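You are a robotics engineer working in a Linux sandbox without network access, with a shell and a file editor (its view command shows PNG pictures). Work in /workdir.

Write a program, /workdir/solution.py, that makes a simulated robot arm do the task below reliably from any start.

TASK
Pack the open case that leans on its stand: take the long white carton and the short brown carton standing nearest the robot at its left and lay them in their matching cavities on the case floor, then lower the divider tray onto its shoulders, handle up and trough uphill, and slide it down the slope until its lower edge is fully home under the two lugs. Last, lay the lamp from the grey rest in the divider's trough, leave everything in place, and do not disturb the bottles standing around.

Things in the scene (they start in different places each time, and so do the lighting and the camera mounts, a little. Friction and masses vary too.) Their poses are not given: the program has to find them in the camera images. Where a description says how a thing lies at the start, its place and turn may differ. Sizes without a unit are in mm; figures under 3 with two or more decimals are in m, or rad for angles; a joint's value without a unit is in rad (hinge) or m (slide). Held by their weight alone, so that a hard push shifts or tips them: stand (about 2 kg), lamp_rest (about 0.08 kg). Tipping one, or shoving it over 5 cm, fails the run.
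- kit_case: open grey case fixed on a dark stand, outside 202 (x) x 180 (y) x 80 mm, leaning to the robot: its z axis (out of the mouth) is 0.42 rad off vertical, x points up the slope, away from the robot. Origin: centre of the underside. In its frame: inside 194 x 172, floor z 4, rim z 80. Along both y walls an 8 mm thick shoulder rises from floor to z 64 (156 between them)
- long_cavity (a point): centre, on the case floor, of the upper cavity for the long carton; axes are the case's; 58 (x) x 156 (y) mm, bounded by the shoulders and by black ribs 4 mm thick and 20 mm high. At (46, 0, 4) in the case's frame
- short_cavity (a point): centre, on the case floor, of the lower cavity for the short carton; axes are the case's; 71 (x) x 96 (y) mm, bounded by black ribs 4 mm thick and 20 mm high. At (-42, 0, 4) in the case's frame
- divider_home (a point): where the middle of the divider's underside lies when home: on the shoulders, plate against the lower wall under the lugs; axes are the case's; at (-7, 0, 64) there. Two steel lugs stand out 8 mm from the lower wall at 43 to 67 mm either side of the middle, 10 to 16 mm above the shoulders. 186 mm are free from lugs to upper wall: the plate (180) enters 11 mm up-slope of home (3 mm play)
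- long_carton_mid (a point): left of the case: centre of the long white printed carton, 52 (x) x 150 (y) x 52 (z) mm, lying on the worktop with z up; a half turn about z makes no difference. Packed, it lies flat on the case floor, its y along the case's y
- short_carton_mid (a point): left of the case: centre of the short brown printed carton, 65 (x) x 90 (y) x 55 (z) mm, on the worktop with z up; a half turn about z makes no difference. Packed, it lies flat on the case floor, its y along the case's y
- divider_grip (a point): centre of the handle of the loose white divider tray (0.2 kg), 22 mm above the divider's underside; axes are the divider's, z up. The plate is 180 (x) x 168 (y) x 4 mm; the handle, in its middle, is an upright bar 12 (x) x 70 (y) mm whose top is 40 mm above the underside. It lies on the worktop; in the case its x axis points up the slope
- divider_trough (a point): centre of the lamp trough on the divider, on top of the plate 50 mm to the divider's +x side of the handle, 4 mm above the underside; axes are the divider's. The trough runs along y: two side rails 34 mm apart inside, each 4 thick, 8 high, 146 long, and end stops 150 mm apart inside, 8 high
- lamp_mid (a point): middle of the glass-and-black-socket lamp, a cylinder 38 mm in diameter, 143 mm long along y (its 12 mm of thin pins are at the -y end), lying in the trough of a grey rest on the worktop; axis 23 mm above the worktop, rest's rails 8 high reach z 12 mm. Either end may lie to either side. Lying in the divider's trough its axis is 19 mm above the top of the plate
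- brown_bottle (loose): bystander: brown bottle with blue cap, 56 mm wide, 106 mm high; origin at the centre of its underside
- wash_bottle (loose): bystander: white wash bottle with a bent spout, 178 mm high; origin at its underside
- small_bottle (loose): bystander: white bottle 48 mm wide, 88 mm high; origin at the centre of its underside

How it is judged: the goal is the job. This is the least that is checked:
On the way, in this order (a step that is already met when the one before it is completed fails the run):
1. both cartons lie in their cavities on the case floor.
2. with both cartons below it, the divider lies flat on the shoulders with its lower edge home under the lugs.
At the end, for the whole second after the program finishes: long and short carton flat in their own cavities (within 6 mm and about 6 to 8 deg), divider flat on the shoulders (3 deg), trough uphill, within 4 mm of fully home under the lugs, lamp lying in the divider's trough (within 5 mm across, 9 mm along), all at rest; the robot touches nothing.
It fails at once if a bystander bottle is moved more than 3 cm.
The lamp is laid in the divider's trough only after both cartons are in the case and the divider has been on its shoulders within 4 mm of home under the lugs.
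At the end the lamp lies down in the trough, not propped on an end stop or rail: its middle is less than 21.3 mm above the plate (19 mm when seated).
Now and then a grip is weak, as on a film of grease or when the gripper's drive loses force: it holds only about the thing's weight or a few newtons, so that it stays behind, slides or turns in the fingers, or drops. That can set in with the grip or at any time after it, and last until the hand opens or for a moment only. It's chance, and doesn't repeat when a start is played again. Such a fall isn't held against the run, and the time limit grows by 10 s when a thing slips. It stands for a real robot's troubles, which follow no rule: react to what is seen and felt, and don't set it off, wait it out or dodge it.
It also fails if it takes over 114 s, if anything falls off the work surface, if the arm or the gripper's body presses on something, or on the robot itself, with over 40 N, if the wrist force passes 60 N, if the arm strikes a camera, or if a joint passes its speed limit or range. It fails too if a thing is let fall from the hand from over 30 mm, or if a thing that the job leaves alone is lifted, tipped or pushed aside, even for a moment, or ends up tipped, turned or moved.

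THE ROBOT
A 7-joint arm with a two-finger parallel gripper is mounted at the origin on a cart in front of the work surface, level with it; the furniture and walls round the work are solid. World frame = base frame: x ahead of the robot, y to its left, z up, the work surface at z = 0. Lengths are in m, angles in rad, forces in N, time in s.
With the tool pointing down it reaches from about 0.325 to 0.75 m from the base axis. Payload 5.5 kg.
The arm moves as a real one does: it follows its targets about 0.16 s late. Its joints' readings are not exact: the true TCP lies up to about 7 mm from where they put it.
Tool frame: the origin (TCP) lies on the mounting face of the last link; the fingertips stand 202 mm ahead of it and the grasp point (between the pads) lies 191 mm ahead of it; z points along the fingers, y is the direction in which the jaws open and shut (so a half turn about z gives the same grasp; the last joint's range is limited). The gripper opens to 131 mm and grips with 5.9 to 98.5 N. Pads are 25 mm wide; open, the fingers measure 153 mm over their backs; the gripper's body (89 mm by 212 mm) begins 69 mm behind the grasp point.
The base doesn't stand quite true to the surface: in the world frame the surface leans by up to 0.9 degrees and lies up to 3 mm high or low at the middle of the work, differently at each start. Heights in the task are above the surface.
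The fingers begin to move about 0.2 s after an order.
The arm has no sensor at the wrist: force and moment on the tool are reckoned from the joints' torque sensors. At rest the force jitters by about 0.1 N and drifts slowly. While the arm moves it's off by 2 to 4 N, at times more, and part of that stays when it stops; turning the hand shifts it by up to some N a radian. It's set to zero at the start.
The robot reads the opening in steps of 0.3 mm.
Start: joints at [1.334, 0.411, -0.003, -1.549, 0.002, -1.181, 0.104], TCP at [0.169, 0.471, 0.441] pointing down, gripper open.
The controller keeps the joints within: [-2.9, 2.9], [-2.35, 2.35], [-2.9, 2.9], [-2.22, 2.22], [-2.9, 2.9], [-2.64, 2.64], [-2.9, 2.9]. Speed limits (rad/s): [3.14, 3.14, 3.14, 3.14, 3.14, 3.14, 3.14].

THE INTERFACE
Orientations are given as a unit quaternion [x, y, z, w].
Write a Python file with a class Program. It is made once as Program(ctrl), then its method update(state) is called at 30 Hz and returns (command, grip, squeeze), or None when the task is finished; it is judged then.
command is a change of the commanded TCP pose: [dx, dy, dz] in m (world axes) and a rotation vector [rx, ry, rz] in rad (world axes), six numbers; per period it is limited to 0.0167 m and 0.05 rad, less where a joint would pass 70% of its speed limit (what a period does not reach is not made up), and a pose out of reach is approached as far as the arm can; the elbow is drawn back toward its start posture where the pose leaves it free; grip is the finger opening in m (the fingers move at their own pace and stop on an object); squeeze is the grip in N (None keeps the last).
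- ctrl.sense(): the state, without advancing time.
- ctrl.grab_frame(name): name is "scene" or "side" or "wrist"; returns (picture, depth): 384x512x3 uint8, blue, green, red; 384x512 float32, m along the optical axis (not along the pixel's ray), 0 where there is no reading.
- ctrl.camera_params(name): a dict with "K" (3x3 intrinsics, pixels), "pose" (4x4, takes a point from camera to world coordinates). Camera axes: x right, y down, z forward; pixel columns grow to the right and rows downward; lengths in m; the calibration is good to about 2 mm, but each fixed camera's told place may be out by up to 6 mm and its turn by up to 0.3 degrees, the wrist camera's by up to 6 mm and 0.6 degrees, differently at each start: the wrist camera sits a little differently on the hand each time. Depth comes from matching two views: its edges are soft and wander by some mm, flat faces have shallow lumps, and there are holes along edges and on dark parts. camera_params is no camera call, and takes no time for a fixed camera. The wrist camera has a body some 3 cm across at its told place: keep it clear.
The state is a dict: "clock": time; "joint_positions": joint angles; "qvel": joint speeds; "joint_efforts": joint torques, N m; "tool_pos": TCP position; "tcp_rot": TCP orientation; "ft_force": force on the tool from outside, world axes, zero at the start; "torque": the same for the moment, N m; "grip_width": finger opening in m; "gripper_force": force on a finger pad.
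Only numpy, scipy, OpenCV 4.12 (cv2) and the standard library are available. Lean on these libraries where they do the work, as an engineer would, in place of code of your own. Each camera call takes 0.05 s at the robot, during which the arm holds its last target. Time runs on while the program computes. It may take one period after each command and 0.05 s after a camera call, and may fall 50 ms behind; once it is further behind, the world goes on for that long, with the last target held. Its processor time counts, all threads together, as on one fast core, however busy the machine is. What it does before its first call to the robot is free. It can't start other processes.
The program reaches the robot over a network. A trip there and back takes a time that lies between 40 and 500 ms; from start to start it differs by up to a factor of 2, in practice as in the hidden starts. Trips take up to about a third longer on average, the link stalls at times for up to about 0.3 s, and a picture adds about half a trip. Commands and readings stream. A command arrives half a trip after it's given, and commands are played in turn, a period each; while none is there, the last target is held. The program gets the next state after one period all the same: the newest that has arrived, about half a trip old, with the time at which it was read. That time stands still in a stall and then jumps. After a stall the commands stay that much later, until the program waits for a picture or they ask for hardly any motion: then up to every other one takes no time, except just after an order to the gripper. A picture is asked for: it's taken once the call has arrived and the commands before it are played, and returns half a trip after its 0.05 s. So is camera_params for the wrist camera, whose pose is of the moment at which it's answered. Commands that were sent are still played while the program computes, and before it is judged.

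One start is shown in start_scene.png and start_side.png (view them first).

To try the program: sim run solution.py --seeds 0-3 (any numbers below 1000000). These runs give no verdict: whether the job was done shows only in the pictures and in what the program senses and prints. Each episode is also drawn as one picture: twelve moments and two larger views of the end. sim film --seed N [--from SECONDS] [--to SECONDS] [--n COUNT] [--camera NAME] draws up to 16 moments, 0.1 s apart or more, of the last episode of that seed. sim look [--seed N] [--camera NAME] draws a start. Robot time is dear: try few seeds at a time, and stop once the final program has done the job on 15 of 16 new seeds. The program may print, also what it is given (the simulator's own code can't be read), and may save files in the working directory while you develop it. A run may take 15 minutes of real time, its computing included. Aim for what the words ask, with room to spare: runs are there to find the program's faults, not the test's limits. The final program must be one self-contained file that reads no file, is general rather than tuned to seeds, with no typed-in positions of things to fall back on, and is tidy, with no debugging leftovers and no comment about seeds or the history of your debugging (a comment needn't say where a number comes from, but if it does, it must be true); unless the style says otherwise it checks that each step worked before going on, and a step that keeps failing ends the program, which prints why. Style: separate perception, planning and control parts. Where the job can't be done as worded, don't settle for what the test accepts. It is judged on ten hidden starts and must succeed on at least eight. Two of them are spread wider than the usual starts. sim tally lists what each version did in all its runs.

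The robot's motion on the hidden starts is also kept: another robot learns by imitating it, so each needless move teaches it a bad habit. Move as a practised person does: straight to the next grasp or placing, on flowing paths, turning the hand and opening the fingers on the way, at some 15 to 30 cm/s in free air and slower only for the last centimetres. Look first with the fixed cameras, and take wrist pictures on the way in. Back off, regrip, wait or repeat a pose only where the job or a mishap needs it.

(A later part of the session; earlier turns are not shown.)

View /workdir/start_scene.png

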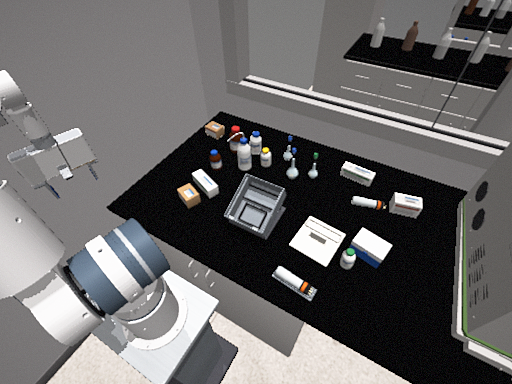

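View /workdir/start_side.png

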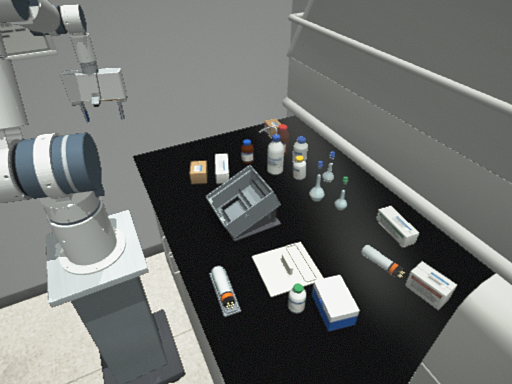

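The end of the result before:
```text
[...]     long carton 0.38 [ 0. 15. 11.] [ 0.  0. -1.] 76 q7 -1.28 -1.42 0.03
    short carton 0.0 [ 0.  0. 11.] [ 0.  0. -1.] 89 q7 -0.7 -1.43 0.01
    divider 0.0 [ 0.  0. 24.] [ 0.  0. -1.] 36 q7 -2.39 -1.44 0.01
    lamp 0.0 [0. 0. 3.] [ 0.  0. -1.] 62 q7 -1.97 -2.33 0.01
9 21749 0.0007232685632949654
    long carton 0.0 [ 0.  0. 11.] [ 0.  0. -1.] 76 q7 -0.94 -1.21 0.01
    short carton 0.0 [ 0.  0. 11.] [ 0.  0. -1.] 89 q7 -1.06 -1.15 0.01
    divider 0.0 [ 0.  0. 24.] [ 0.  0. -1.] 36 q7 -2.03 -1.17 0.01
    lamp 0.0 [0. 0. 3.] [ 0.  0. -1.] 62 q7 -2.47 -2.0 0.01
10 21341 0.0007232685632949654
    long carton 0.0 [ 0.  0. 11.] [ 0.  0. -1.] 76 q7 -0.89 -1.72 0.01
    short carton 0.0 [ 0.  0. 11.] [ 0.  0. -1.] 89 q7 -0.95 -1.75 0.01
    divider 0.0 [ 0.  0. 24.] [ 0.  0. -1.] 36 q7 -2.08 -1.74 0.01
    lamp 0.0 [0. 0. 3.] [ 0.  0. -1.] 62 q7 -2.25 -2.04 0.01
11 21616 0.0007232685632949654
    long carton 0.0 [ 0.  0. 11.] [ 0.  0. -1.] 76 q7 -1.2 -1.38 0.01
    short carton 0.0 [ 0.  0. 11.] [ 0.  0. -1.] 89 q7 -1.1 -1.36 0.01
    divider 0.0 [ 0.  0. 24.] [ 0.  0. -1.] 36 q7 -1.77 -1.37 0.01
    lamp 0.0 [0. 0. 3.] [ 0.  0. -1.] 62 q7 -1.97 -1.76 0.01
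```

```bash
cd /workdir; time sim run dev/wrap.py --seeds 0-0
```

```text
seed 0: ran (34.93 s, 1.06 s of it while the program computed)
  peaks (forces smoothed over 0.04 s; joint_speed as a share of its limit): {'wrist_N': 49.2, 'joint_speed': 0.27}
  printed:
          grasp short carton cost 0.00 at [ 0.  0. 11.] z [ 0.  0. -1.] open 89 0.01s
       t=2.72 look [-0.   0.1  0.3] w 89.0 q [0.76, 0.58, -0.02, -1.58, 0.01, -0.98, -0.64]
          fit short carton score 0.86 moved [ -2.7 -11.1  -1.1] [-11.5  -9.3  -3.8]
          grasp short carton cost 0.00 at [ 0.  0. 11.] z [ 0.  0. -1.] open 89 0.01s
       t=7.03 look [-1.1 -1.3  0.2] w 64.8 q [0.19, 0.47, -0.19, -1.92, -0.04, -0.35, -1.3]
          fit short carton score 0.94 moved [-0.3  2.9 -0.1] [ 5.9 -5.3 -4.3]
          fit case score 0.88 moved [ 2.  -1.2 -3.2] [ 3.4 16.1 -1.3]
       t=10.20 look [ 1.1  0.3 -0.7] w 72.0 q [0.21, 0.47, -0.23, -1.86, 0.05, -0.42, -1.39]
          fit case score 0.85 moved [-1.1 -0.4  2. ] [ 3.6  1.7 -0.5]
          fit short carton score 0.85 moved [ 3.2 -2.   1.8] [-5.8  8.9 -6.6]
    short carton: in place, -2.2, 2.5, -0.3 mm and 0.012 rad from its seat
          grasp long carton cost 0.00 at [ 0.  0. 11.] z [ 0.  0. -1.] open 76 0.02s
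       t=12.43 look [ 0.5 -1.1  1.2] w 76.1 q [0.36, 0.81, 0.18, -1.12, -0.14, -1.22, -1.3]
          fit long carton score 0.83 moved [10.8 12.2 -0.8] [  9.6  -8.3 -93.7]
          grasp long carton cost 0.00 at [ 0.  0. 11.] z [ 0.  0. -1.] open 76 0.01s
       t=16.71 look [1.4 1.4 1.6] w 51.9 q [0.07, 0.55, -0.11, -1.6, -0.01, -0.59, -1.38]
          fit long carton score 0.91 moved [ 0.2 -3.6 -0.5] [ 0.7 15.2 -1. ]
          fit case score 0.79 moved [ 2.8  1.  -0.9] [  1.7 -12.4   2.3]
       t=19.98 look [ 0.5 -0.2 -1.1] w 59.1 q [0.1, 0.52, -0.14, -1.63, -0.01, -0.57, -1.37]
          fit case score 0.78 moved [-1.4 -0.3  1. ] [-1.2  8.1 -0.9]
          fit long carton score 0.86 moved [-3.8 -0.2  1.2] [1.1 2.5 0.1]
    long carton: in place, -2.6, 0.2, 0.5 mm and 0.006 rad from its seat
          grasp divider cost 0.00 at [ 0.  0. 24.] z [ 0.  0. -1.] open 36 0.00s
       t=22.28 look [1.1 0.8 1.2] w 36.1 q [-0.63, 0.83, 0.18, -1.14, -0.14, -1.18, -2.17]
          fit divider score 0.88 moved [ 8.8 -1.   1.8] [ 3.3 -0.5  6. ]
          grasp divider cost 0.00 at [ 0.  0. 24.] z [ 0.  0. -1.] open 36 0.01s
       t=26.46 look [0. 0. 0.] w 11.9 q [-0.0, 0.53, -0.12, -1.74, 0.06, -0.47, -1.51]
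          fit divider score 0.87 moved [ 0.2 -0.5 -1. ] [ 8.4  4.2 -1. ]
          fit case score 0.82 moved [ 0.7 -1.8 -3.1] [-3.  -0.1 -7. ]
    divider: it met something on the way in
       t=29.33 look [0. 0. 0.] w 11.9 q [0.01, 0.54, -0.12, -1.74, 0.06, -0.46, -1.51]
          fit divider score 0.88 moved [-0.4  0.6  2.4] [15.2  9.1 -0.4]
          fit case score 0.86 moved [ 9.5  0.4 -0.4] [ 6.4  0.1 14.9]
       t=33.46 look [ 0.1  0.2 -0. ] w 19.1 q [0.19, 0.51, -0.22, -1.74, 0.02, -0.49, -1.38]
          fit case score 0.00 moved [-2.1 -0.8 -0.5] [-0.6 -4.1 -3.6]
    Stopped: the case is not where it was.
    saved 662_-79
seed 0 drawn, picture: /workdir/pics/film_15_0.png
1 run

real	1m0.541s
user	0m0.048s
sys	0m0.009s
```

```bash
cd /workdir; cat > dev/show.py <<'E'
import pickle,sys
exec(open('solution.py').read())
R=pickle.load(open(f'data/run_{sys.argv[1]}.pkl','rb'))
idx=[int(a) for a in sys.argv[2].split(',')] if len(sys.argv)>2 else range(len(R['views']))
out=[];k=3 if len(idx)<=6 else 1.9
for i in idx:
    im,dp,K,P,H,st=R['views'][i];v=View(im,dp,K,P)
    big=cv2.resize(im[:270],None,fx=k,fy=k,interpolation=cv2.INTER_CUBIC)
    for j,n,g,p,s in R['fits']:
        if j!=i or s<.5:continue
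        e,u,r=match_outline(SHAPES[n],p,v,.002)
        for pts,col in ((e,(0,0,255)),(e+u*r[:,None],(0,255,0))):
            if len(pts)==0:continue
            c,rw,_=v.project(apply(p,pts))
            for a,b in zip(c,rw): cv2.circle(big,(int((a+.5)*k),int((b+.5)*k)),1,col,-1)
    big=big[:,int(90*k):int(420*k)].copy();cv2.putText(big,f"{i} t={st['clock']:.1f}",(5,25),0,.8,(0,255,255),2);out.append(big)
n=2 if len(idx)<=6 else 3
while len(out)%n: out.append(out[0]*0)
cv2.imwrite('pics/a.png',np.vstack([np.hstack(out[i:i+n]) for i in range(0,len(out),n)]))
E
cat > dev/tl.py <<'E'
import pickle,sys
exec(open('solution.py').read())
np.set_printoptions(precision=1,suppress=True,linewidth=200)
R=pickle.load(open(f'data/run_{sys.argv[1]}.pkl','rb'));a,b=float(sys.argv[2]),float(sys.argv[3]);stp=int(sys.argv[4]) if len(sys.argv)>4 else 2
C=[f[3] for f in R['fits'] if f[1]=='case' and R['views'][f[0]][5]['clock']<a+.5];C=C[-1] if C else np.eye(4)
for st,T,o,t in R['states'][::stp]:
    if a<st['clock']<b:
        H=shift(*st['tool_pos']);H[:3,:3]=Rotation.from_quat(st['tcp_rot']).as_matrix();H=H@shift(z=.191)
        print(f"{st['clock']:.2f}",(inv(C)@T)[:3,3]*1000,(inv(C)@H)[:3,3]*1000,'F',st['ft_force']@C[:3,:3],round(o*1000,1),round(st['grip_width']*1000,1),round(st['gripper_force'],1))
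E
python3 dev/show.py 662_-79 1,2,4,7,8,9; python3 dev/tl.py 662_-79 26.4 33.5; python3 dev/tl.py 662_-79 7 10.2
```

View /workdir/pics/a.png

```text
26.60 [  6.2 -43.9 129.7] [  5.  -45.  128.2] F [-2.6 -1.1 -1.7] 0.0 11.9 22.0
26.67 [  6.  -40.9 128.9] [  4.8 -44.8 127.8] F [-2.6 -1.  -1.9] 0.0 11.9 22.0
26.73 [  5.6 -34.3 127.1] [  4.6 -44.5 127.6] F [-2.6 -1.1 -1.9] 0.0 11.9 22.0
26.78 [  5.1 -25.2 124.6] [  4.4 -44.3 127.5] F [-2.3 -1.3 -1.9] 0.0 11.9 22.0
26.87 [  4.6 -15.6 121.9] [  4.3 -44.  127.3] F [-2.6 -1.7 -1.8] 0.0 11.9 22.0
26.92 [  4.1  -7.1 119.2] [  4.3 -43.3 127.1] F [-2.4 -2.  -1.7] 0.0 11.9 22.0
26.92 [  3.8  -1.6 116.2] [  4.3 -43.3 127.1] F [-2.4 -2.  -1.7] 0.0 11.9 22.0
26.92 [  3.7   0.4 113. ] [  4.3 -43.3 127.1] F [-2.4 -2.  -1.7] 0.0 11.9 22.0
27.13 [  3.7   0.7 109.7] [  0.1 -23.6 121. ] F [-2.   1.1 -2.8] 0.0 11.9 22.0
27.19 [  3.7   0.7 106.4] [ -1.1 -19.1 119.6] F [-2.1  2.1 -2.2] 0.0 11.9 22.0
27.27 [  3.7   0.7 103.3] [ -0.9 -18.5 119.4] F [-2.1  1.  -2.4] 0.0 11.9 22.0
27.33 [  3.7   0.7 100.3] [  1.  -18.7 119.7] F [-1.5 -1.6 -2.1] 0.0 11.9 22.0
27.40 [ 3.7  0.7 97.6] [  2.  -13.3 118.3] F [-0.5 -0.2 -1.7] 0.0 11.9 22.0
27.45 [ 3.7  0.7 95. ] [  1.8  -7.2 116.2] F [-0.8  1.  -1.1] 0.0 11.9 22.0
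27.52 [ 3.7  0.7 92.6] [  1.1  -0.1 112.4] F [-1.8  1.9 -1. ] 0.0 11.9 22.0
27.60 [ 3.7  0.7 91.1] [  0.7   2.3 108.6] F [-2.1  1.6 -1. ] 0.0 11.9 22.0
27.67 [ 3.7  0.7 90.5] [  0.9   1.8 105.6] F [-2.   1.   2.9] 0.0 11.9 22.1
27.73 [ 3.7  0.7 90.5] [  1.4   1.8 103.1] F [-1.6 -0.2  5.6] 0.0 12.1 22.7
27.79 [ 3.7  0.7 90.5] [  1.9   1.8 100.7] F [-1.3  1.   6.6] 0.0 12.6 23.3
27.87 [ 3.7  0.7 90.9] [ 2.7  1.1 98.6] F [-4.3  3.5 22.6] 0.0 12.9 22.7
27.93 [ 3.7  0.7 93.4] [ 5.5  0.3 97.3] F [-0.8  3.1 34.7] 0.0 13.2 22.8
28.00 [ 3.7  0.6 98.9] [ 8.1 -0.4 96. ] F [ 0.2  3.  46. ] 0.0 13.2 22.8
28.07 [  3.7   0.6 106.5] [ 9.7 -0.8 94.7] F [ 2.4  3.4 46.8] 0.0 13.4 22.7
28.13 [  3.7   0.4 114.3] [ 9.9 -1.  93.7] F [ 1.6  4.6 50.6] 0.0 13.4 22.9
28.20 [  3.7  -1.1 120.8] [ 9.9 -1.1 93.3] F [ 1.2  4.5 49.2] 0.0 13.4 23.0
28.27 [  3.7  -5.5 124.6] [ 9.9 -1.  93.3] F [ 1.3  4.5 48.5] 0.0 13.4 22.9
28.33 [  3.7 -12.5 126. ] [ 9.9 -1.  93.4] F [ 4.6  2.4 35.9] 0.0 13.4 22.7
28.40 [  3.7 -20.4 126.4] [ 5.5 -1.6 94.2] F [-0.9  0.3  2. ] 0.0 13.2 21.9
28.42 [  3.6 -28.4 126.8] [ 3.7 -1.7 94.8] F [-3.9 -0.5 -0.3] 0.0 12.9 21.4
28.42 [  3.6 -35.8 127.1] [ 3.7 -1.7 94.8] F [-3.9 -0.5 -0.3] 0.0 12.9 21.4
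28.42 [  3.6 -41.  127.3] [ 3.7 -1.7 94.8] F [-3.9 -0.5 -0.3] 0.0 12.9 21.4
28.42 [  3.6 -43.2 127.4] [ 3.7 -1.7 94.8] F [-3.9 -0.5 -0.3] 0.0 12.9 21.4
28.73 [  3.6 -43.5 127.4] [  4.  -12.2 123.3] F [-1.2 -0.8 -1.1] 0.0 11.9 21.9
28.80 [  3.6 -43.5 127.4] [  3.2 -15.5 124. ] F [-1.5  0.3 -1.3] 0.0 11.9 21.9
28.87 [  3.6 -43.5 127.4] [  2.3 -14.1 123.3] F [-2.   3.2 -1.5] 0.0 11.9 21.9
29.50 [  1.7 -42.5 124.5] [  1.4 -42.5 124.6] F [-1.9 -0.3 -2. ] 0.0 11.9 21.9
29.57 [  2.5 -39.6 123.8] [  1.4 -42.3 124.6] F [-2.  -0.2 -2. ] 0.0 11.9 21.9
29.63 [  4.3 -33.1 122.3] [  1.4 -42.4 124.6] F [-2.  -0.3 -2.1] 0.0 11.9 21.9
29.69 [  6.8 -24.2 120.3] [  1.4 -42.4 124.7] F [-1.9 -0.3 -2.1] 0.0 11.9 21.9
29.77 [  9.4 -14.9 118.1] [  1.4 -42.3 124.6] F [-1.9 -0.1 -2.2] 0.0 11.9 21.9
29.83 [ 11.6  -6.8 115.7] [  1.4 -42.1 124.7] F [-1.7 -1.9 -2.1] 0.0 11.9 21.9
29.88 [ 13.   -1.8 113. ] [  1.1 -38.9 124.8] F [-2.3 -1.5 -1.5] 0.0 11.9 21.9
29.97 [ 13.4  -0.1 109.9] [  2.7 -29.8 123.7] F [-2.3 -0.2 -0.7] 0.0 11.9 21.9
30.03 [ 13.5   0.1 106.6] [  5.3 -21.7 121.7] F [-1.1 -1.  -1.4] 0.0 11.9 21.9
30.10 [ 13.5   0.1 103.3] [  7.2 -12.1 119.2] F [-1.4 -0.1 -1.4] 0.0 11.9 21.9
30.15 [ 13.5   0.1 100.1] [  8.5  -5.6 117.2] F [-1.2  1.4 -1.1] 0.0 11.9 21.9
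30.15 [13.5  0.2 97.2] [  8.5  -5.6 117.2] F [-1.2  1.4 -1.1] 0.0 11.9 21.9
30.15 [13.5  0.2 94.5] [  8.5  -5.6 117.2] F [-1.2  1.4 -1.1] 0.0 11.9 21.9
30.37 [13.5  0.2 91.9] [ 11.7   1.  107.1] F [-1.1  0.7 -2.7] 0.0 11.9 21.9
30.43 [13.5  0.2 89.6] [ 11.5   0.2 105.4] F [-1.2  0.1 -2.5] 0.0 11.9 21.9
30.50 [13.5  0.2 88.2] [ 12.4   0.3 105. ] F [-1.   0.8 -1.9] 0.0 11.9 21.9
30.57 [13.5  0.2 87.7] [ 13.6   0.3 104.1] F [-0.7 -0.  -1.4] 0.0 11.9 21.9
30.63 [13.5  0.2 87.6] [ 13.8   0.6 101.7] F [-1.   0.5 -1.6] 0.0 11.9 21.9
30.69 [13.5  0.2 87.6] [13.4  0.6 99.2] F [-1.2  0.6 -1.4] 0.0 11.9 21.9
30.77 [13.5  0.2 87.6] [13.1  0.  96. ] F [-1.5  0.7 -0.9] 19.0 11.9 21.9
30.82 [13.5  0.2 87.6] [13.2 -0.9 94.1] F [-1.   0.7 -0.8] 19.0 11.9 21.9
30.90 [13.5  0.2 87.6] [13.2 -2.  91.2] F [-1.  -0.  -0.4] 19.0 11.9 21.9
30.97 [13.5  0.2 87.6] [13.  -1.3 89.3] F [-1.7  0.1 -1.1] 19.0 11.9 21.9
31.02 [13.5  0.2 87.6] [13.  -0.7 88.4] F [-1.   0.1 -1.2] 19.0 11.9 6.0
31.10 [13.5  0.2 87.6] [13.2 -0.3 88. ] F [-1.3 -0.1 -0.8] 19.0 11.9 6.0
31.17 [13.5  0.2 87.6] [13.5 -0.1 88. ] F [-1.  -0.2 -0.8] 19.0 11.9 6.0
31.23 [13.5  0.2 87.6] [13.8 -0.  88.1] F [-0.1 -0.3  0.5] 19.0 15.7 0.0
31.30 [13.1  0.2 87.6] [14.   0.1 88.1] F [-0.5 -0.3  0.7] 19.0 18.3 0.1
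31.36 [11.4  0.2 87.6] [13.9  0.1 88. ] F [-0.6 -0.4  0.8] 19.0 18.8 0.2
31.43 [ 8.8  0.2 87.6] [13.9  0.2 88. ] F [-0.6 -0.5  0.5] 19.0 19.1 0.2
31.50 [ 6.1  0.1 87.6] [13.9  0.3 88. ] F [-0.6 -0.5  0.7] 19.0 19.1 0.2
31.57 [ 3.6  0.1 87.6] [13.9  0.3 88. ] F [-0.6 -0.7  0.7] 19.0 19.1 0.2
31.63 [ 1.8  0.1 87.6] [13.9  0.3 88. ] F [-0.7 -0.6  0.7] 19.0 19.1 0.2
31.68 [ 0.8  0.  87.6] [13.9  0.3 88. ] F [-1.7 -0.4  1.8] 19.0 19.1 0.7
31.76 [ 0.   0.  87.6] [14.6  0.5 87.9] F [-1.1 -0.2  2.1] 19.0 19.1 0.7
31.82 [-0.8  0.  87.6] [13.5  0.3 87.3] F [ 0.8 -0.2  1.2] 19.0 19.1 0.0
31.82 [-1.5  0.  87.6] [13.5  0.3 87.3] F [ 0.8 -0.2  1.2] 19.0 19.1 0.0
31.82 [-1.9 -0.  87.6] [13.5  0.3 87.3] F [ 0.8 -0.2  1.2] 19.0 19.1 0.0
32.03 [-2.  -0.  87.6] [ 1.   1.5 84.6] F [-0.1  0.6 -0.1] 19.0 19.1 0.0
32.10 [-2.  -0.  87.6] [-0.1  0.8 85.2] F [-0.3  0.3 -0.1] 19.0 19.1 0.0
32.17 [-2.  -0.  87.6] [ 0.   0.7 86.1] F [-0.1  0.2  0.3] 19.0 19.1 0.0
32.23 [-1.7  0.  87.6] [-0.1  0.6 86.7] F [-0.3  0.3  0.1] 19.0 19.1 0.0
32.30 [-0.9  0.  87.7] [-0.7  0.6 87.1] F [-0.   0.4  0.1] 19.0 19.1 0.0
32.36 [ 0.3  0.  88.8] [-1.3  0.5 87.2] F [-0.4  0.5  0.3] 19.0 19.1 0.0
32.42 [ 1.1  0.  92.5] [-1.5  0.5 87.4] F [ 0.4  0.6 -0.4] 19.0 19.1 0.3
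32.48 [ 1.5 -0.  99. ] [-1.6  0.5 87.6] F [ 0.4  0.5 -0.8] 19.0 19.1 0.5
32.57 [  1.5  -0.1 107.6] [-1.6  0.5 87.6] F [ 0.7  0.7 -1.1] 19.0 19.1 0.6
32.62 [  1.5  -0.1 118.4] [-1.6  0.5 87.6] F [ 0.6  0.7 -1.1] 19.0 19.1 0.6
32.68 [  1.5  -0.2 131.4] [-1.6  0.5 87.6] F [ 1.4  0.5 -1.4] 19.0 19.1 1.0
32.76 [  1.5  -0.3 143.9] [-1.8  0.5 89. ] F [ 2.1  0.9 -1.2] 19.0 19.1 1.2
32.83 [  1.5  -0.4 151.7] [-2.2 -0.1 93.6] F [-1.   0.4 -0.9] 19.0 19.1 0.5
32.90 [  1.5  -0.4 154.4] [ -1.1  -0.6 100.8] F [-1.8 -0.1  0.3] 19.0 19.1 0.0
32.97 [  1.5  -0.4 154.6] [  0.6  -0.1 110.3] F [-1.6 -0.2 -0.1] 19.0 19.1 0.0
33.02 [  1.5  -0.4 154.6] [  2.4   0.6 120.6] F [-1.6  0.9 -0.2] 19.0 19.1 0.0
33.10 [  1.5  -0.4 154.6] [  4.5   1.1 135. ] F [-0.8  0.9  1.2] 19.0 19.1 0.0
7.18 [-45.8   1.8 140. ] [-47.5   0.3 141.2] F [-2.6  0.8 -0.9] 0.0 64.8 22.0
7.25 [-44.5   2.2 135.6] [-47.6   0.5 141. ] F [-2.5  1.2 -1.3] 0.0 64.8 22.0
7.32 [-43.1   2.6 128.6] [-47.5   0.4 141. ] F [-2.7  0.6 -1.3] 0.0 64.8 22.0
7.38 [-42.5   2.8 121. ] [-46.8   0.8 141. ] F [-2.2  0.7 -1.3] 0.0 64.8 22.0
7.45 [-42.4   2.8 113.6] [-46.    1.3 140.7] F [-2.3 -0.2 -1.3] 0.0 64.8 22.0
7.51 [-42.4   2.8 106.3] [-44.8   2.6 139.2] F [-2.2  1.2 -0.5] 0.0 64.8 22.0
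7.58 [-42.4   2.8  99. ] [-43.2   4.  134.3] F [-1.2  1.5 -1. ] 0.0 64.8 22.0
7.65 [-42.4   2.8  91.6] [-42.5   4.  127.5] F [-0.9  1.3 -1.4] 0.0 64.8 22.0
7.72 [-42.4   2.8  84.3] [-42.2   3.3 119.9] F [-1.   1.3 -2. ] 0.0 64.8 22.0
7.78 [-42.4   2.8  77. ] [-42.5   2.6 112.3] F [-1.4  1.7 -2.2] 0.0 64.8 22.0
7.85 [-42.4   2.8  69.6] [-42.7   2.4 104.9] F [-0.9  0.7 -1.3] 0.0 64.8 22.0
7.92 [-42.4   2.8  62.7] [-42.5   2.5  97.7] F [-0.9  1.3 -1.5] 0.0 64.8 22.0
7.98 [-42.4   2.8  57.1] [-42.3   2.7  90.5] F [-1.2  0.1 -0.9] 0.0 64.8 22.0
8.05 [-42.4   2.8  53.2] [-42.2   2.8  83.2] F [-0.9  1.1 -1.2] 0.0 64.8 22.0
8.12 [-42.4   2.8  50.4] [-42.1   2.8  76. ] F [-1.1  0.8 -1.1] 0.0 64.8 22.0
8.18 [-42.4   2.8  47.8] [-42.1   2.8  68.8] F [-1.1  0.4 -1.2] 0.0 64.8 22.0
8.24 [-42.4   2.8  45.7] [-42.3   2.7  63. ] F [-1.7 -0.3 -0.7] 0.0 64.8 22.0
8.32 [-42.4   2.8  44.5] [-42.3   2.7  56.9] F [-1.2  0.1 -0. ] 0.0 64.8 22.0
8.38 [-42.4   2.8  44.2] [-42.2   2.6  53. ] F [-1.5 -0.3 -0. ] 0.0 64.8 22.0
8.44 [-42.4   2.8  44.2] [-42.2   2.6  50.4] F [-1.9 -0.2  0. ] 0.0 64.8 22.0
8.52 [-42.4   2.8  44.2] [-42.1   2.6  47.7] F [-1.4 -0.2 -0.5] 72.0 64.8 22.0
8.58 [-42.4   2.8  44.2] [-42.    2.8  45.7] F [-1.6  0.2 -0.8] 72.0 64.8 22.0
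8.64 [-42.4   2.8  44.2] [-42.1   3.1  44.6] F [-1.7 -0.1 -0.6] 72.0 64.8 22.0
8.72 [-42.4   2.8  44.2] [-42.    3.2  44.2] F [-3.4 -0.6  7.4] 72.0 65.0 6.0
8.78 [-42.4   2.8  44.2] [-42.1   3.2  44.1] F [-3.7 -1.3  7.8] 72.0 65.0 6.0
8.84 [-42.4   2.8  44.2] [-42.1   3.2  44. ] F [-4.3 -1.8 12.3] 72.0 65.0 6.0
8.91 [-42.4   2.8  44.2] [-41.3   4.1  43.6] F [-0.8 -0.1  0.5] 72.0 68.4 0.0
8.97 [-42.4   2.8  44.6] [-41.1   4.9  43.4] F [-1.6 -0.3  0.9] 72.0 71.2 0.0
9.05 [-42.4   2.8  47.1] [-41.    3.9  43.2] F [-1.8 -0.7  0.5] 72.0 71.7 0.0
9.12 [-42.4   2.8  52.6] [-40.9   3.   43.4] F [-1.5 -0.8  0.6] 72.0 72.0 0.0
9.18 [-42.4   2.8  60.4] [-40.7   2.6  43.6] F [-1.6 -0.6  0.8] 72.0 72.0 0.0
9.25 [-42.4   2.8  70.2] [-40.9   2.7  43.8] F [-1.3 -0.4  0.8] 72.0 72.0 0.0
9.31 [-42.4   2.8  82.5] [-41.9   2.6  44. ] F [-0.9 -0.5  0.9] 72.0 72.0 0.0
9.38 [-42.4   2.8  96.7] [-44.3   2.4  45.1] F [-1.7  0.2 -1.8] 72.0 72.0 0.0
9.44 [-42.4   2.8 111.3] [-43.4   2.6  49.5] F [-2.3 -0.1 -1. ] 72.0 72.0 0.0
9.45 [-42.4   2.8 126. ] [-43.    2.7  50.5] F [-1.5 -0.2 -1.1] 72.0 72.0 0.0
9.57 [-42.4   2.8 139.8] [-41.4   2.7  69. ] F [-1.8 -0.2 -0.4] 72.0 72.0 0.0
9.65 [-42.4   2.8 149.8] [-40.6   2.8  83. ] F [-1.5 -1.3  0.7] 72.0 72.0 0.0
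9.72 [-42.4   2.8 154.2] [-39.8   3.1  94.6] F [-0.4 -0.8 -1.1] 72.0 72.0 0.0
9.78 [-42.4   2.8 155. ] [-40.7   3.2 107. ] F [-1.3 -1.2 -0.8] 72.0 72.0 0.0
9.85 [-42.4   2.8 155. ] [-40.7   3.5 120.8] F [0.  0.3 0.3] 72.0 72.0 0.0
9.91 [-42.4   2.8 155. ] [-40.3   3.8 132.8] F [-0.6 -0.3  1.8] 72.0 72.0 0.0
```

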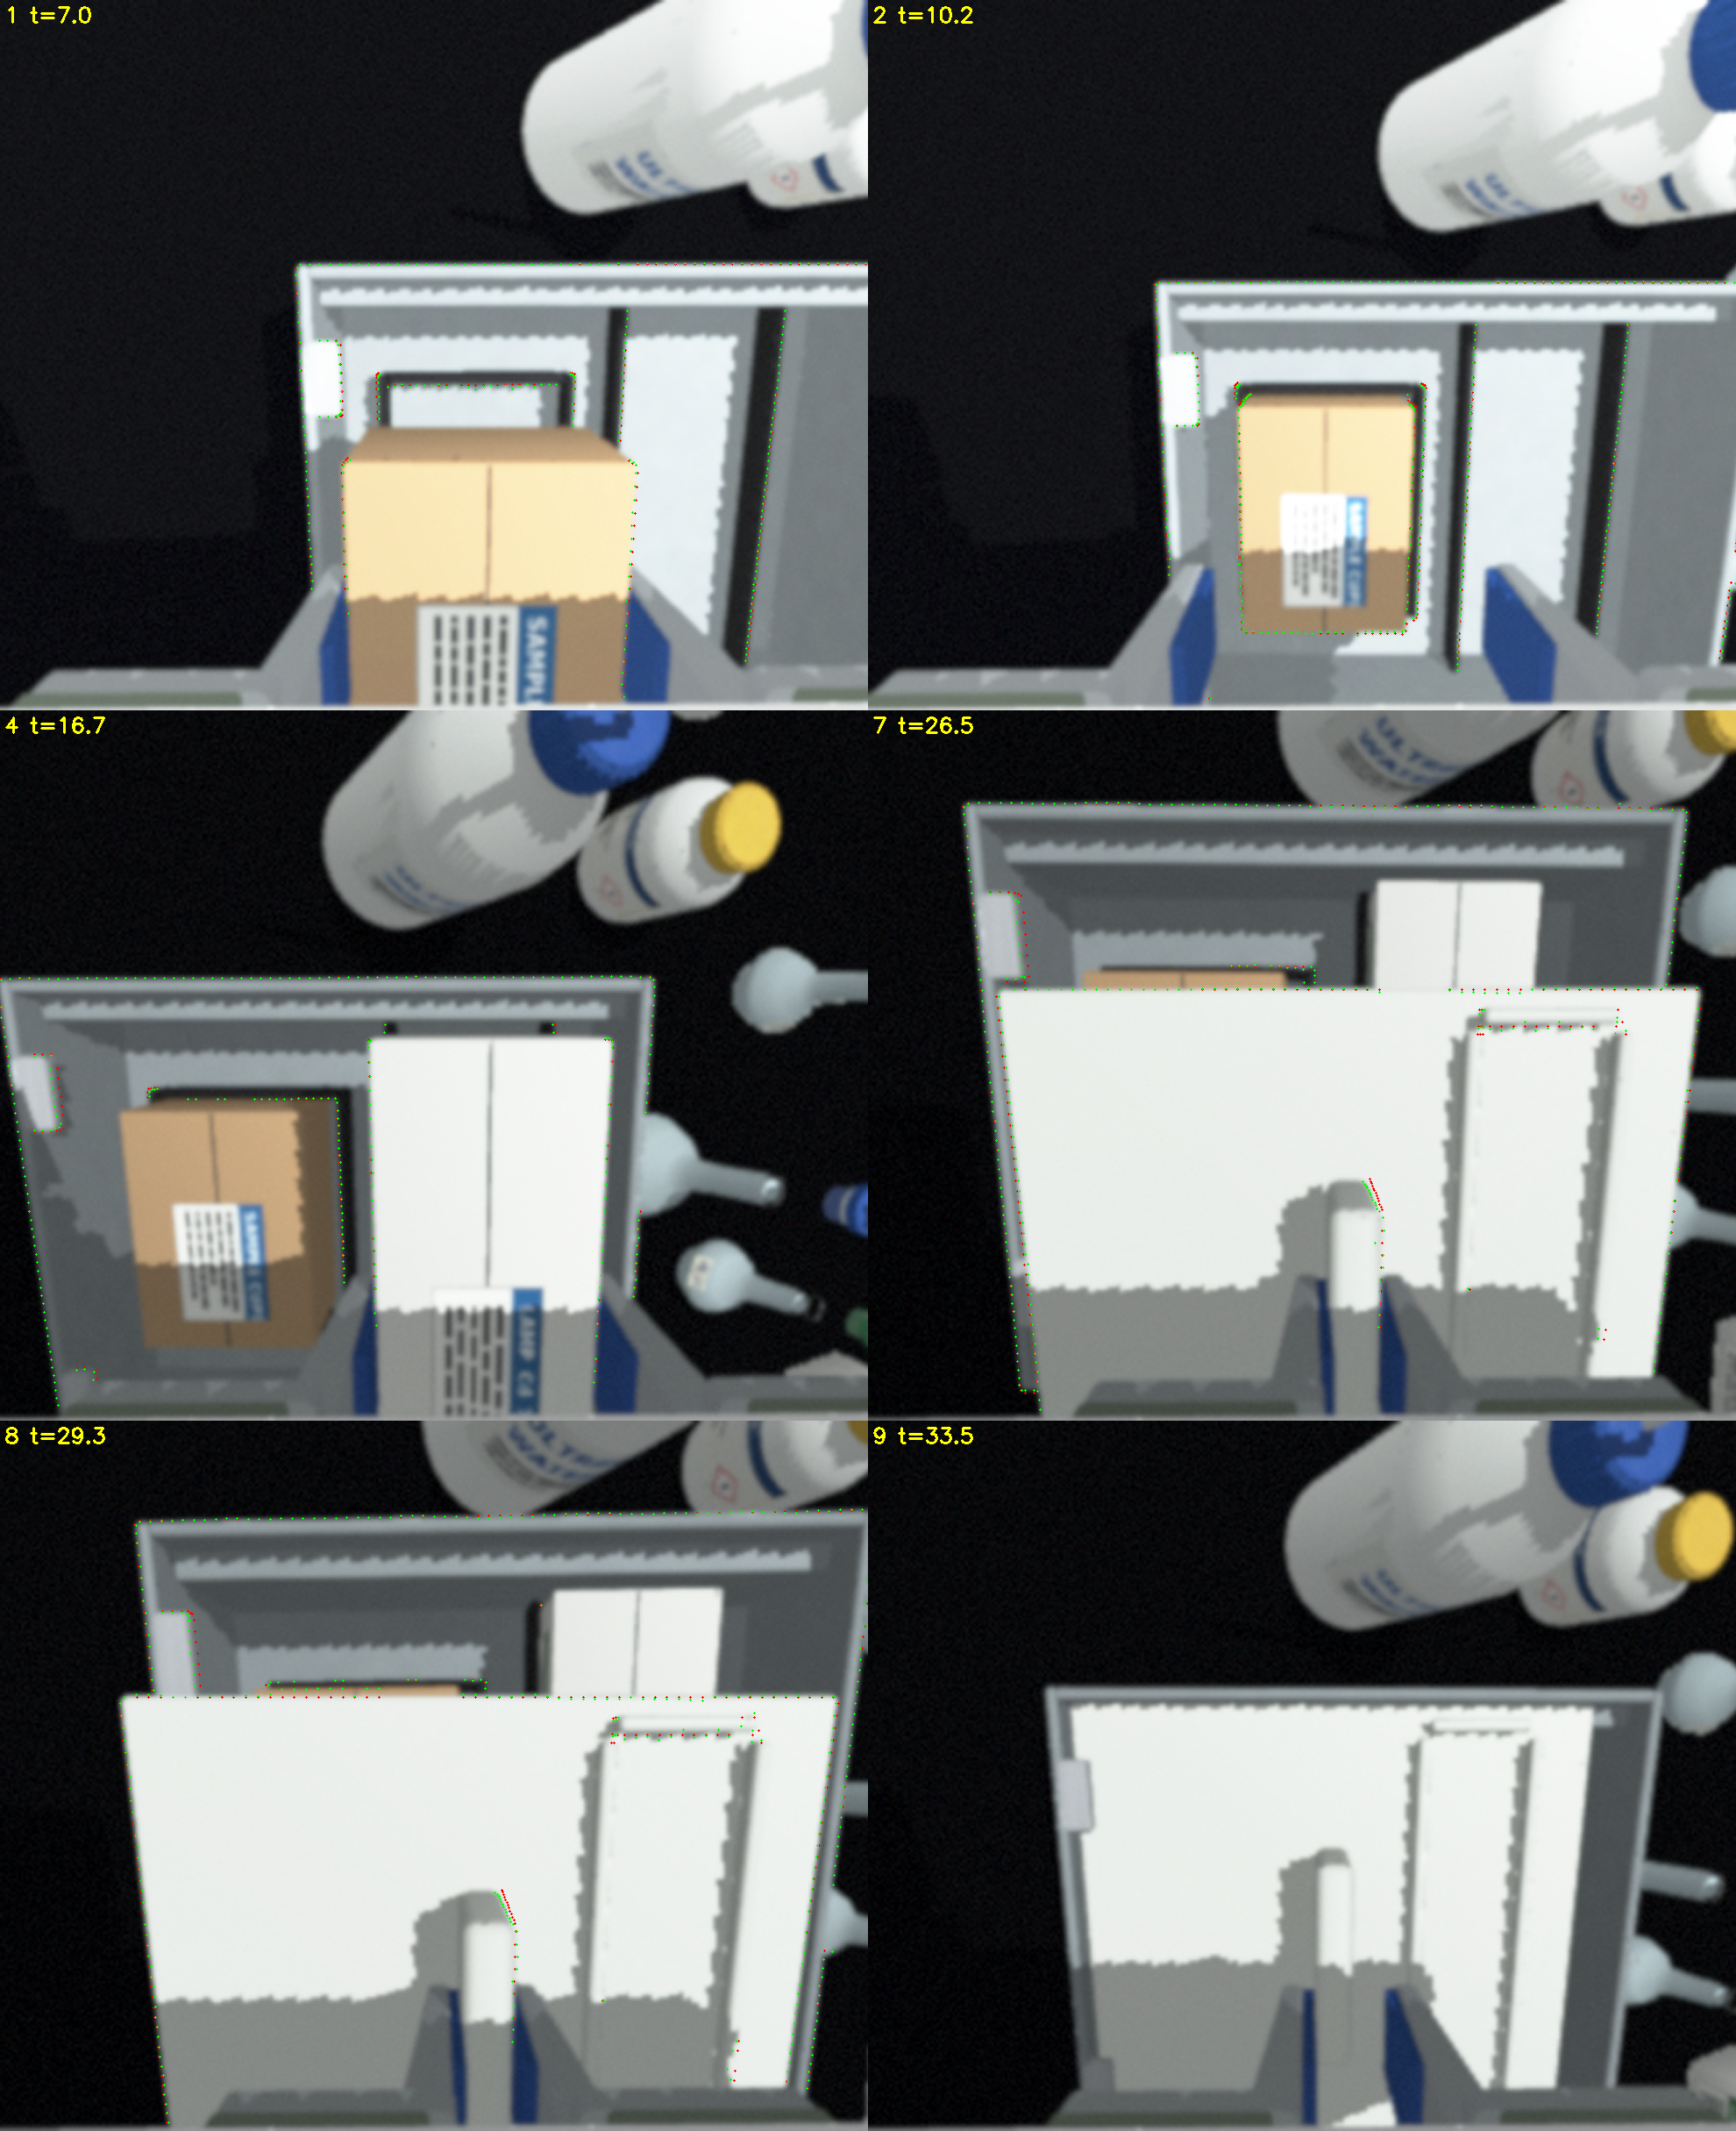

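```bash
cd /workdir; cat > dev/plot.py <<'E'
import numpy as np,cv2
COL=[(0,0,255),(0,160,0),(255,0,0),(0,160,200),(200,0,200),(200,160,0),(0,0,0)]
def plot(t,Y,lim,title,W=1900,H=260):
    a=np.full((H,W,3),255,np.uint8);x=lambda t_:((t_-t[0])/(t[-1]-t[0])*(W-1))
    for s in np.arange(np.ceil(t[0]),t[-1]): cv2.line(a,(int(x(s)),0),(int(x(s)),H),(220,)*3);cv2.putText(a,str(int(s)),(int(x(s)),H-4),0,.4,(0,0,0))
    for g in np.linspace(0,H-1,9): cv2.line(a,(0,int(g)),(W,int(g)),(220,)*3)
    for y,c in zip(np.atleast_2d(Y.T),COL): cv2.polylines(a,[np.c_[x(t),H/2-np.clip(y/lim,-1,1)*H/2].astype(np.int32)],False,c,1,cv2.LINE_AA)
    cv2.putText(a,f'{title} +-{lim}',(5,15),0,.5,(0,0,0));return a
E
cat > dev/servo.py <<'E'
import pickle,sys
sys.path.insert(0,'dev');from plot import *
exec(open('solution.py').read())
log,pics=pickle.load(open('data/ex1.pkl','rb'))
t=np.array([l[0]['clock'] for l in log]);Q=np.array([l[0]['joint_positions'] for l in log]);V=np.array([l[0]['qvel'] for l in log]);P=np.array([l[0]['tool_pos'] for l in log]);C=np.array([l[1] for l in log]);CR=Rotation.from_quat([l[2] for l in log]);PR=Rotation.from_quat([l[0]['tcp_rot'] for l in log]);TQ=np.array([l[0]['joint_efforts'] for l in log])
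i=np.arange(len(t));m=t>3.4
tc=i/30+np.max((t-i/30)[m][:100])
best=None
for lag in np.arange(.2,.6,.005):
    Cd=np.array([np.interp(t-lag,tc,c) for c in C.T]).T;e=np.abs(P-Cd)[m].mean()
    if best is None or e<best[0]: best=(e,lag,Cd)
print(best[:2]);E=P-best[2]
ER=(PR*CR[np.searchsorted(tc,t-best[1]).clip(0,len(t)-1)].inv()).as_rotvec()
EQ=np.array([np.linalg.pinv(kinematics(q)[1])@np.r_[e+np.cross(r,kinematics(q)[0][:3,2]*.191),r] for q,e,r in zip(Q,E,ER)])
cv2.imwrite('pics/b.png',np.vstack([plot(t[m],E[m]*1000,4,'err xyz'),plot(t[m],EQ[m]*1000,12,'joint err'),plot(t[m],V[m],.2,'qvel'),plot(t[m],V[m],.02,'qvel'),plot(t[m],(TQ-TQ[m].mean(0))[m],10,'tq')]))
E
python3 dev/servo.py
```

View /workdir/pics/b.png

```text
(np.float64(0.0010914598442843893), np.float64(0.37000000000000016))
```

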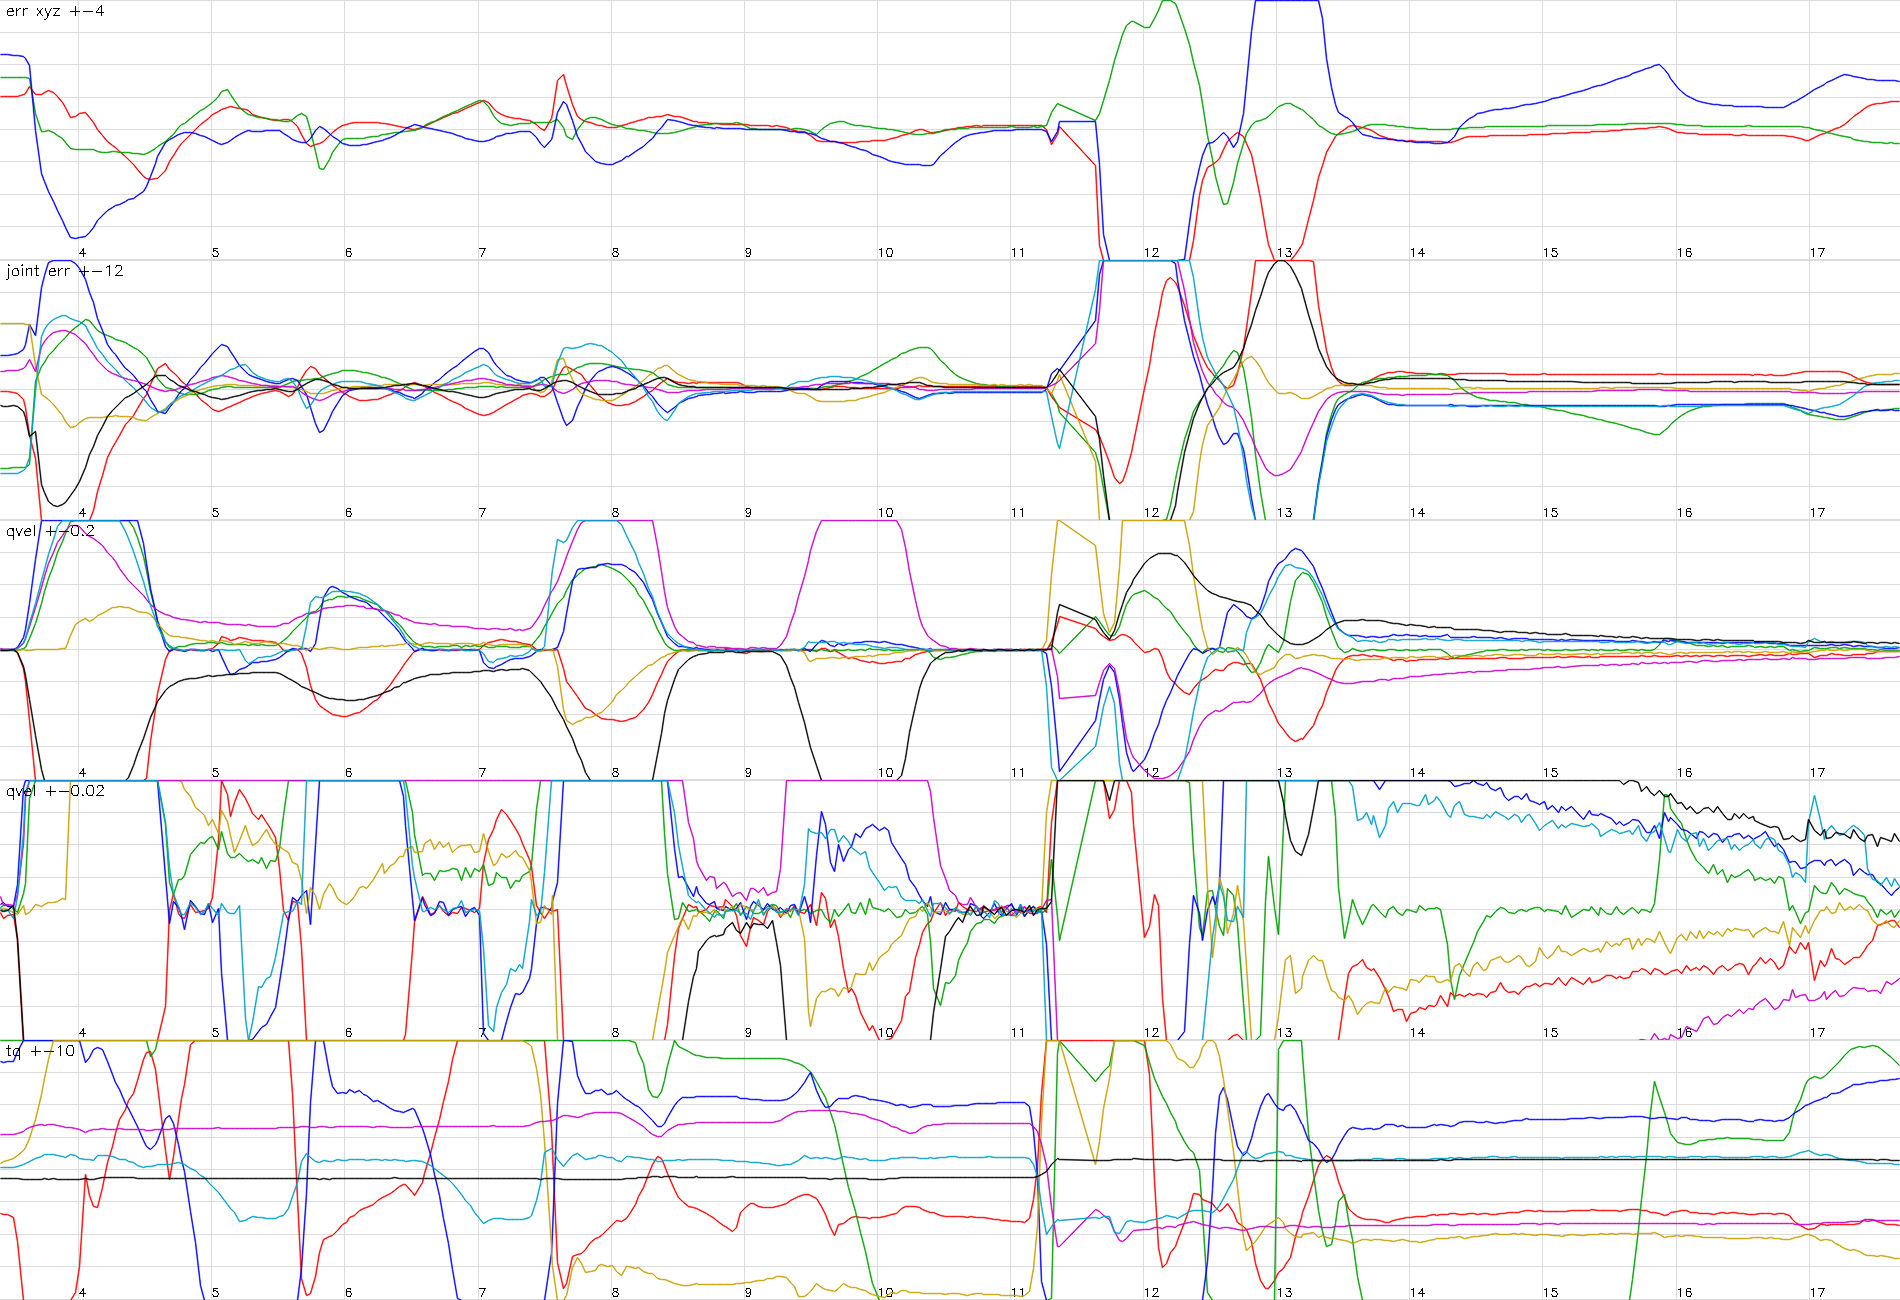

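```bash
cd /workdir; cat > dev/explore3.py <<'E'
import pickle
exec(open('/workdir/solution.py').read().replace('> 3 * MM:\n            self.target = hand','> 12 * MM:\n            self.target = hand'))
np.set_printoptions(precision=2,suppress=True,linewidth=200)
Base=Program
class Program(Base):
    def run(s):
        arm=s.arm
        s.scene=sc=Scene([arm.fixed_view(n) for n in ("scene","side")])
        C=sc.poses['case'].copy(); G=frame([0,0,0],X,-Z)
        at=lambda x,y,z: C@shift(x*MM,y*MM,(z+160)*MM)@G
        yield from s.travel(at(0,0,0),.07)
        out=[]
        for d in [None,(0,0,-50),(0,0,50),(0,50,0),(0,-50,0),(50,0,0),(-50,0,0)]:
            if d: yield from arm.follow([(at(*d),.2),(at(*d),.2),(at(0,0,0),.2)])
            for k in range(3):
                v=yield from arm.look(); out.append((d,k,v,arm.hand,dict(arm.state)))
        for d,k,v,H,st in out:
            sc.take_in(v);p,score=sc.fit('case',C,v,sc.points_for('case',v))
            D=inv(C)@p
            print(d,k,f"{st['clock']:.2f}",'case',(D@shift(z=.08))[:3,3]*1000,rotation_between(np.eye(4),D)*1000,'hand',(inv(C)@H)[:3,3]*1000,'v',(kinematics(st['joint_positions'])[1]@st['qvel'])[:3]@C[:3,:3]*1000)
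            yield np.zeros(6)
E
sim run dev/explore3.py --seeds 1-1
```

```text
seed 1: ran (20.17 s, 0.43 s of it while the program computed)
  peaks (forces smoothed over 0.04 s; joint_speed as a share of its limit): {'wrist_N': 3.24, 'joint_speed': 0.37}
  printed:
    None 0 4.15 case [ 2.43  8.73 78.81] [11.65  7.58  8.41] hand [  0.12   0.12 160.26] v [ 2.05 -1.04 -3.65]
    None 1 4.56 case [ 0.75  6.94 80.01] [9.09 8.36 4.78] hand [  0.45  -0.28 159.7 ] v [ 0.94  0.69 -0.38]
    None 2 4.99 case [ 0.75  7.03 79.94] [9.35 8.59 4.75] hand [  0.71  -0.14 159.53] v [ 0.44 -0.57 -0.32]
    (0, 0, -50) 0 6.24 case [-1.22  7.4  79.89] [ 9.68 12.4   5.06] hand [  0.53  -0.16 159.28] v [1.08 1.78 0.23]
    (0, 0, -50) 1 6.66 case [ 0.52  6.87 80.06] [8.25 8.74 4.81] hand [  0.17  -0.46 159.4 ] v [ 0.24 -2.51  1.09]
    (0, 0, -50) 2 7.08 case [ 0.44  6.75 80.15] [8.65 8.19 5.26] hand [  0.11  -0.54 159.86] v [ 0.39 -3.35  1.43]
    (0, 0, 50) 0 8.32 case [ 1.29  6.5  79.94] [8.36 7.27 4.21] hand [  0.8   -0.71 160.16] v [-4.38  3.18 -4.32]
    (0, 0, 50) 1 8.76 case [ 0.42  6.97 80.01] [8.96 7.91 4.65] hand [  0.48  -0.41 159.77] v [-0.59  0.59 -0.52]
    (0, 0, 50) 2 9.19 case [ 0.55  6.98 80.04] [9.18 9.43 4.68] hand [  0.4   -0.28 159.64] v [-0.63  0.29 -0.82]
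    (0, 50, 0) 0 10.43 case [ 1.23  8.29 79.37] [11.75  9.97  7.76] hand [  0.1   -0.19 160.21] v [ 4.06  5.85 -3.3 ]
    (0, 50, 0) 1 10.87 case [ 0.57  6.76 80.05] [9.11 9.32 4.38] hand [  0.38  -0.3  159.73] v [ 0.73 -0.51  0.31]
    (0, 50, 0) 2 11.29 case [ 0.58  6.93 80.11] [9.49 8.59 4.74] hand [  0.44  -0.35 159.69] v [ 0.22 -0.03 -0.15]
    (0, -50, 0) 0 12.52 case [ 0.08  5.41 80.91] [6.2  7.97 2.57] hand [  0.55  -0.21 158.89] v [-2.65 -6.49  4.42]
    (0, -50, 0) 1 12.97 case [ 0.55  7.   80.19] [8.65 8.56 5.02] hand [  0.44  -0.35 159.66] v [-0.06 -0.21  0.86]
    (0, -50, 0) 2 13.40 case [ 0.52  6.87 80.14] [8.44 8.6  4.61] hand [  0.41  -0.37 159.72] v [-0.37 -0.17  0.43]
    (50, 0, 0) 0 14.63 case [-0.08  6.43 80.26] [8.25 8.15 3.29] hand [  1.14   0.38 159.23] v [-5.48 -2.04 -0.3 ]
    (50, 0, 0) 1 15.07 case [ 0.48  6.85 80.15] [9.77 8.48 4.51] hand [  0.6   -0.05 159.59] v [ 0.38 -0.39  0.33]
    (50, 0, 0) 2 15.49 case [ 0.53  6.89 80.06] [9.24 8.93 4.72] hand [  0.55  -0.06 159.61] v [-1.14 -0.27 -0.23]
    (-50, 0, 0) 0 16.71 case [ 0.71  7.27 79.48] [ 9.48 11.27  4.85] hand [ -0.33  -0.96 160.38] v [ 5.03  1.36 -1.93]
    (-50, 0, 0) 1 17.14 case [ 0.57  6.86 80.02] [9.53 9.58 4.7 ] hand [  0.25  -0.59 159.82] v [-0.06 -0.4  -0.1 ]
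    (-50, 0, 0) 2 17.57 case [ 0.55  6.83 80.07] [9.51 9.19 4.59] hand [  0.3   -0.62 159.79] v [0.15 0.44 0.1 ]
seed 1 drawn, picture: /workdir/pics/film_16_1.png
1 run
```

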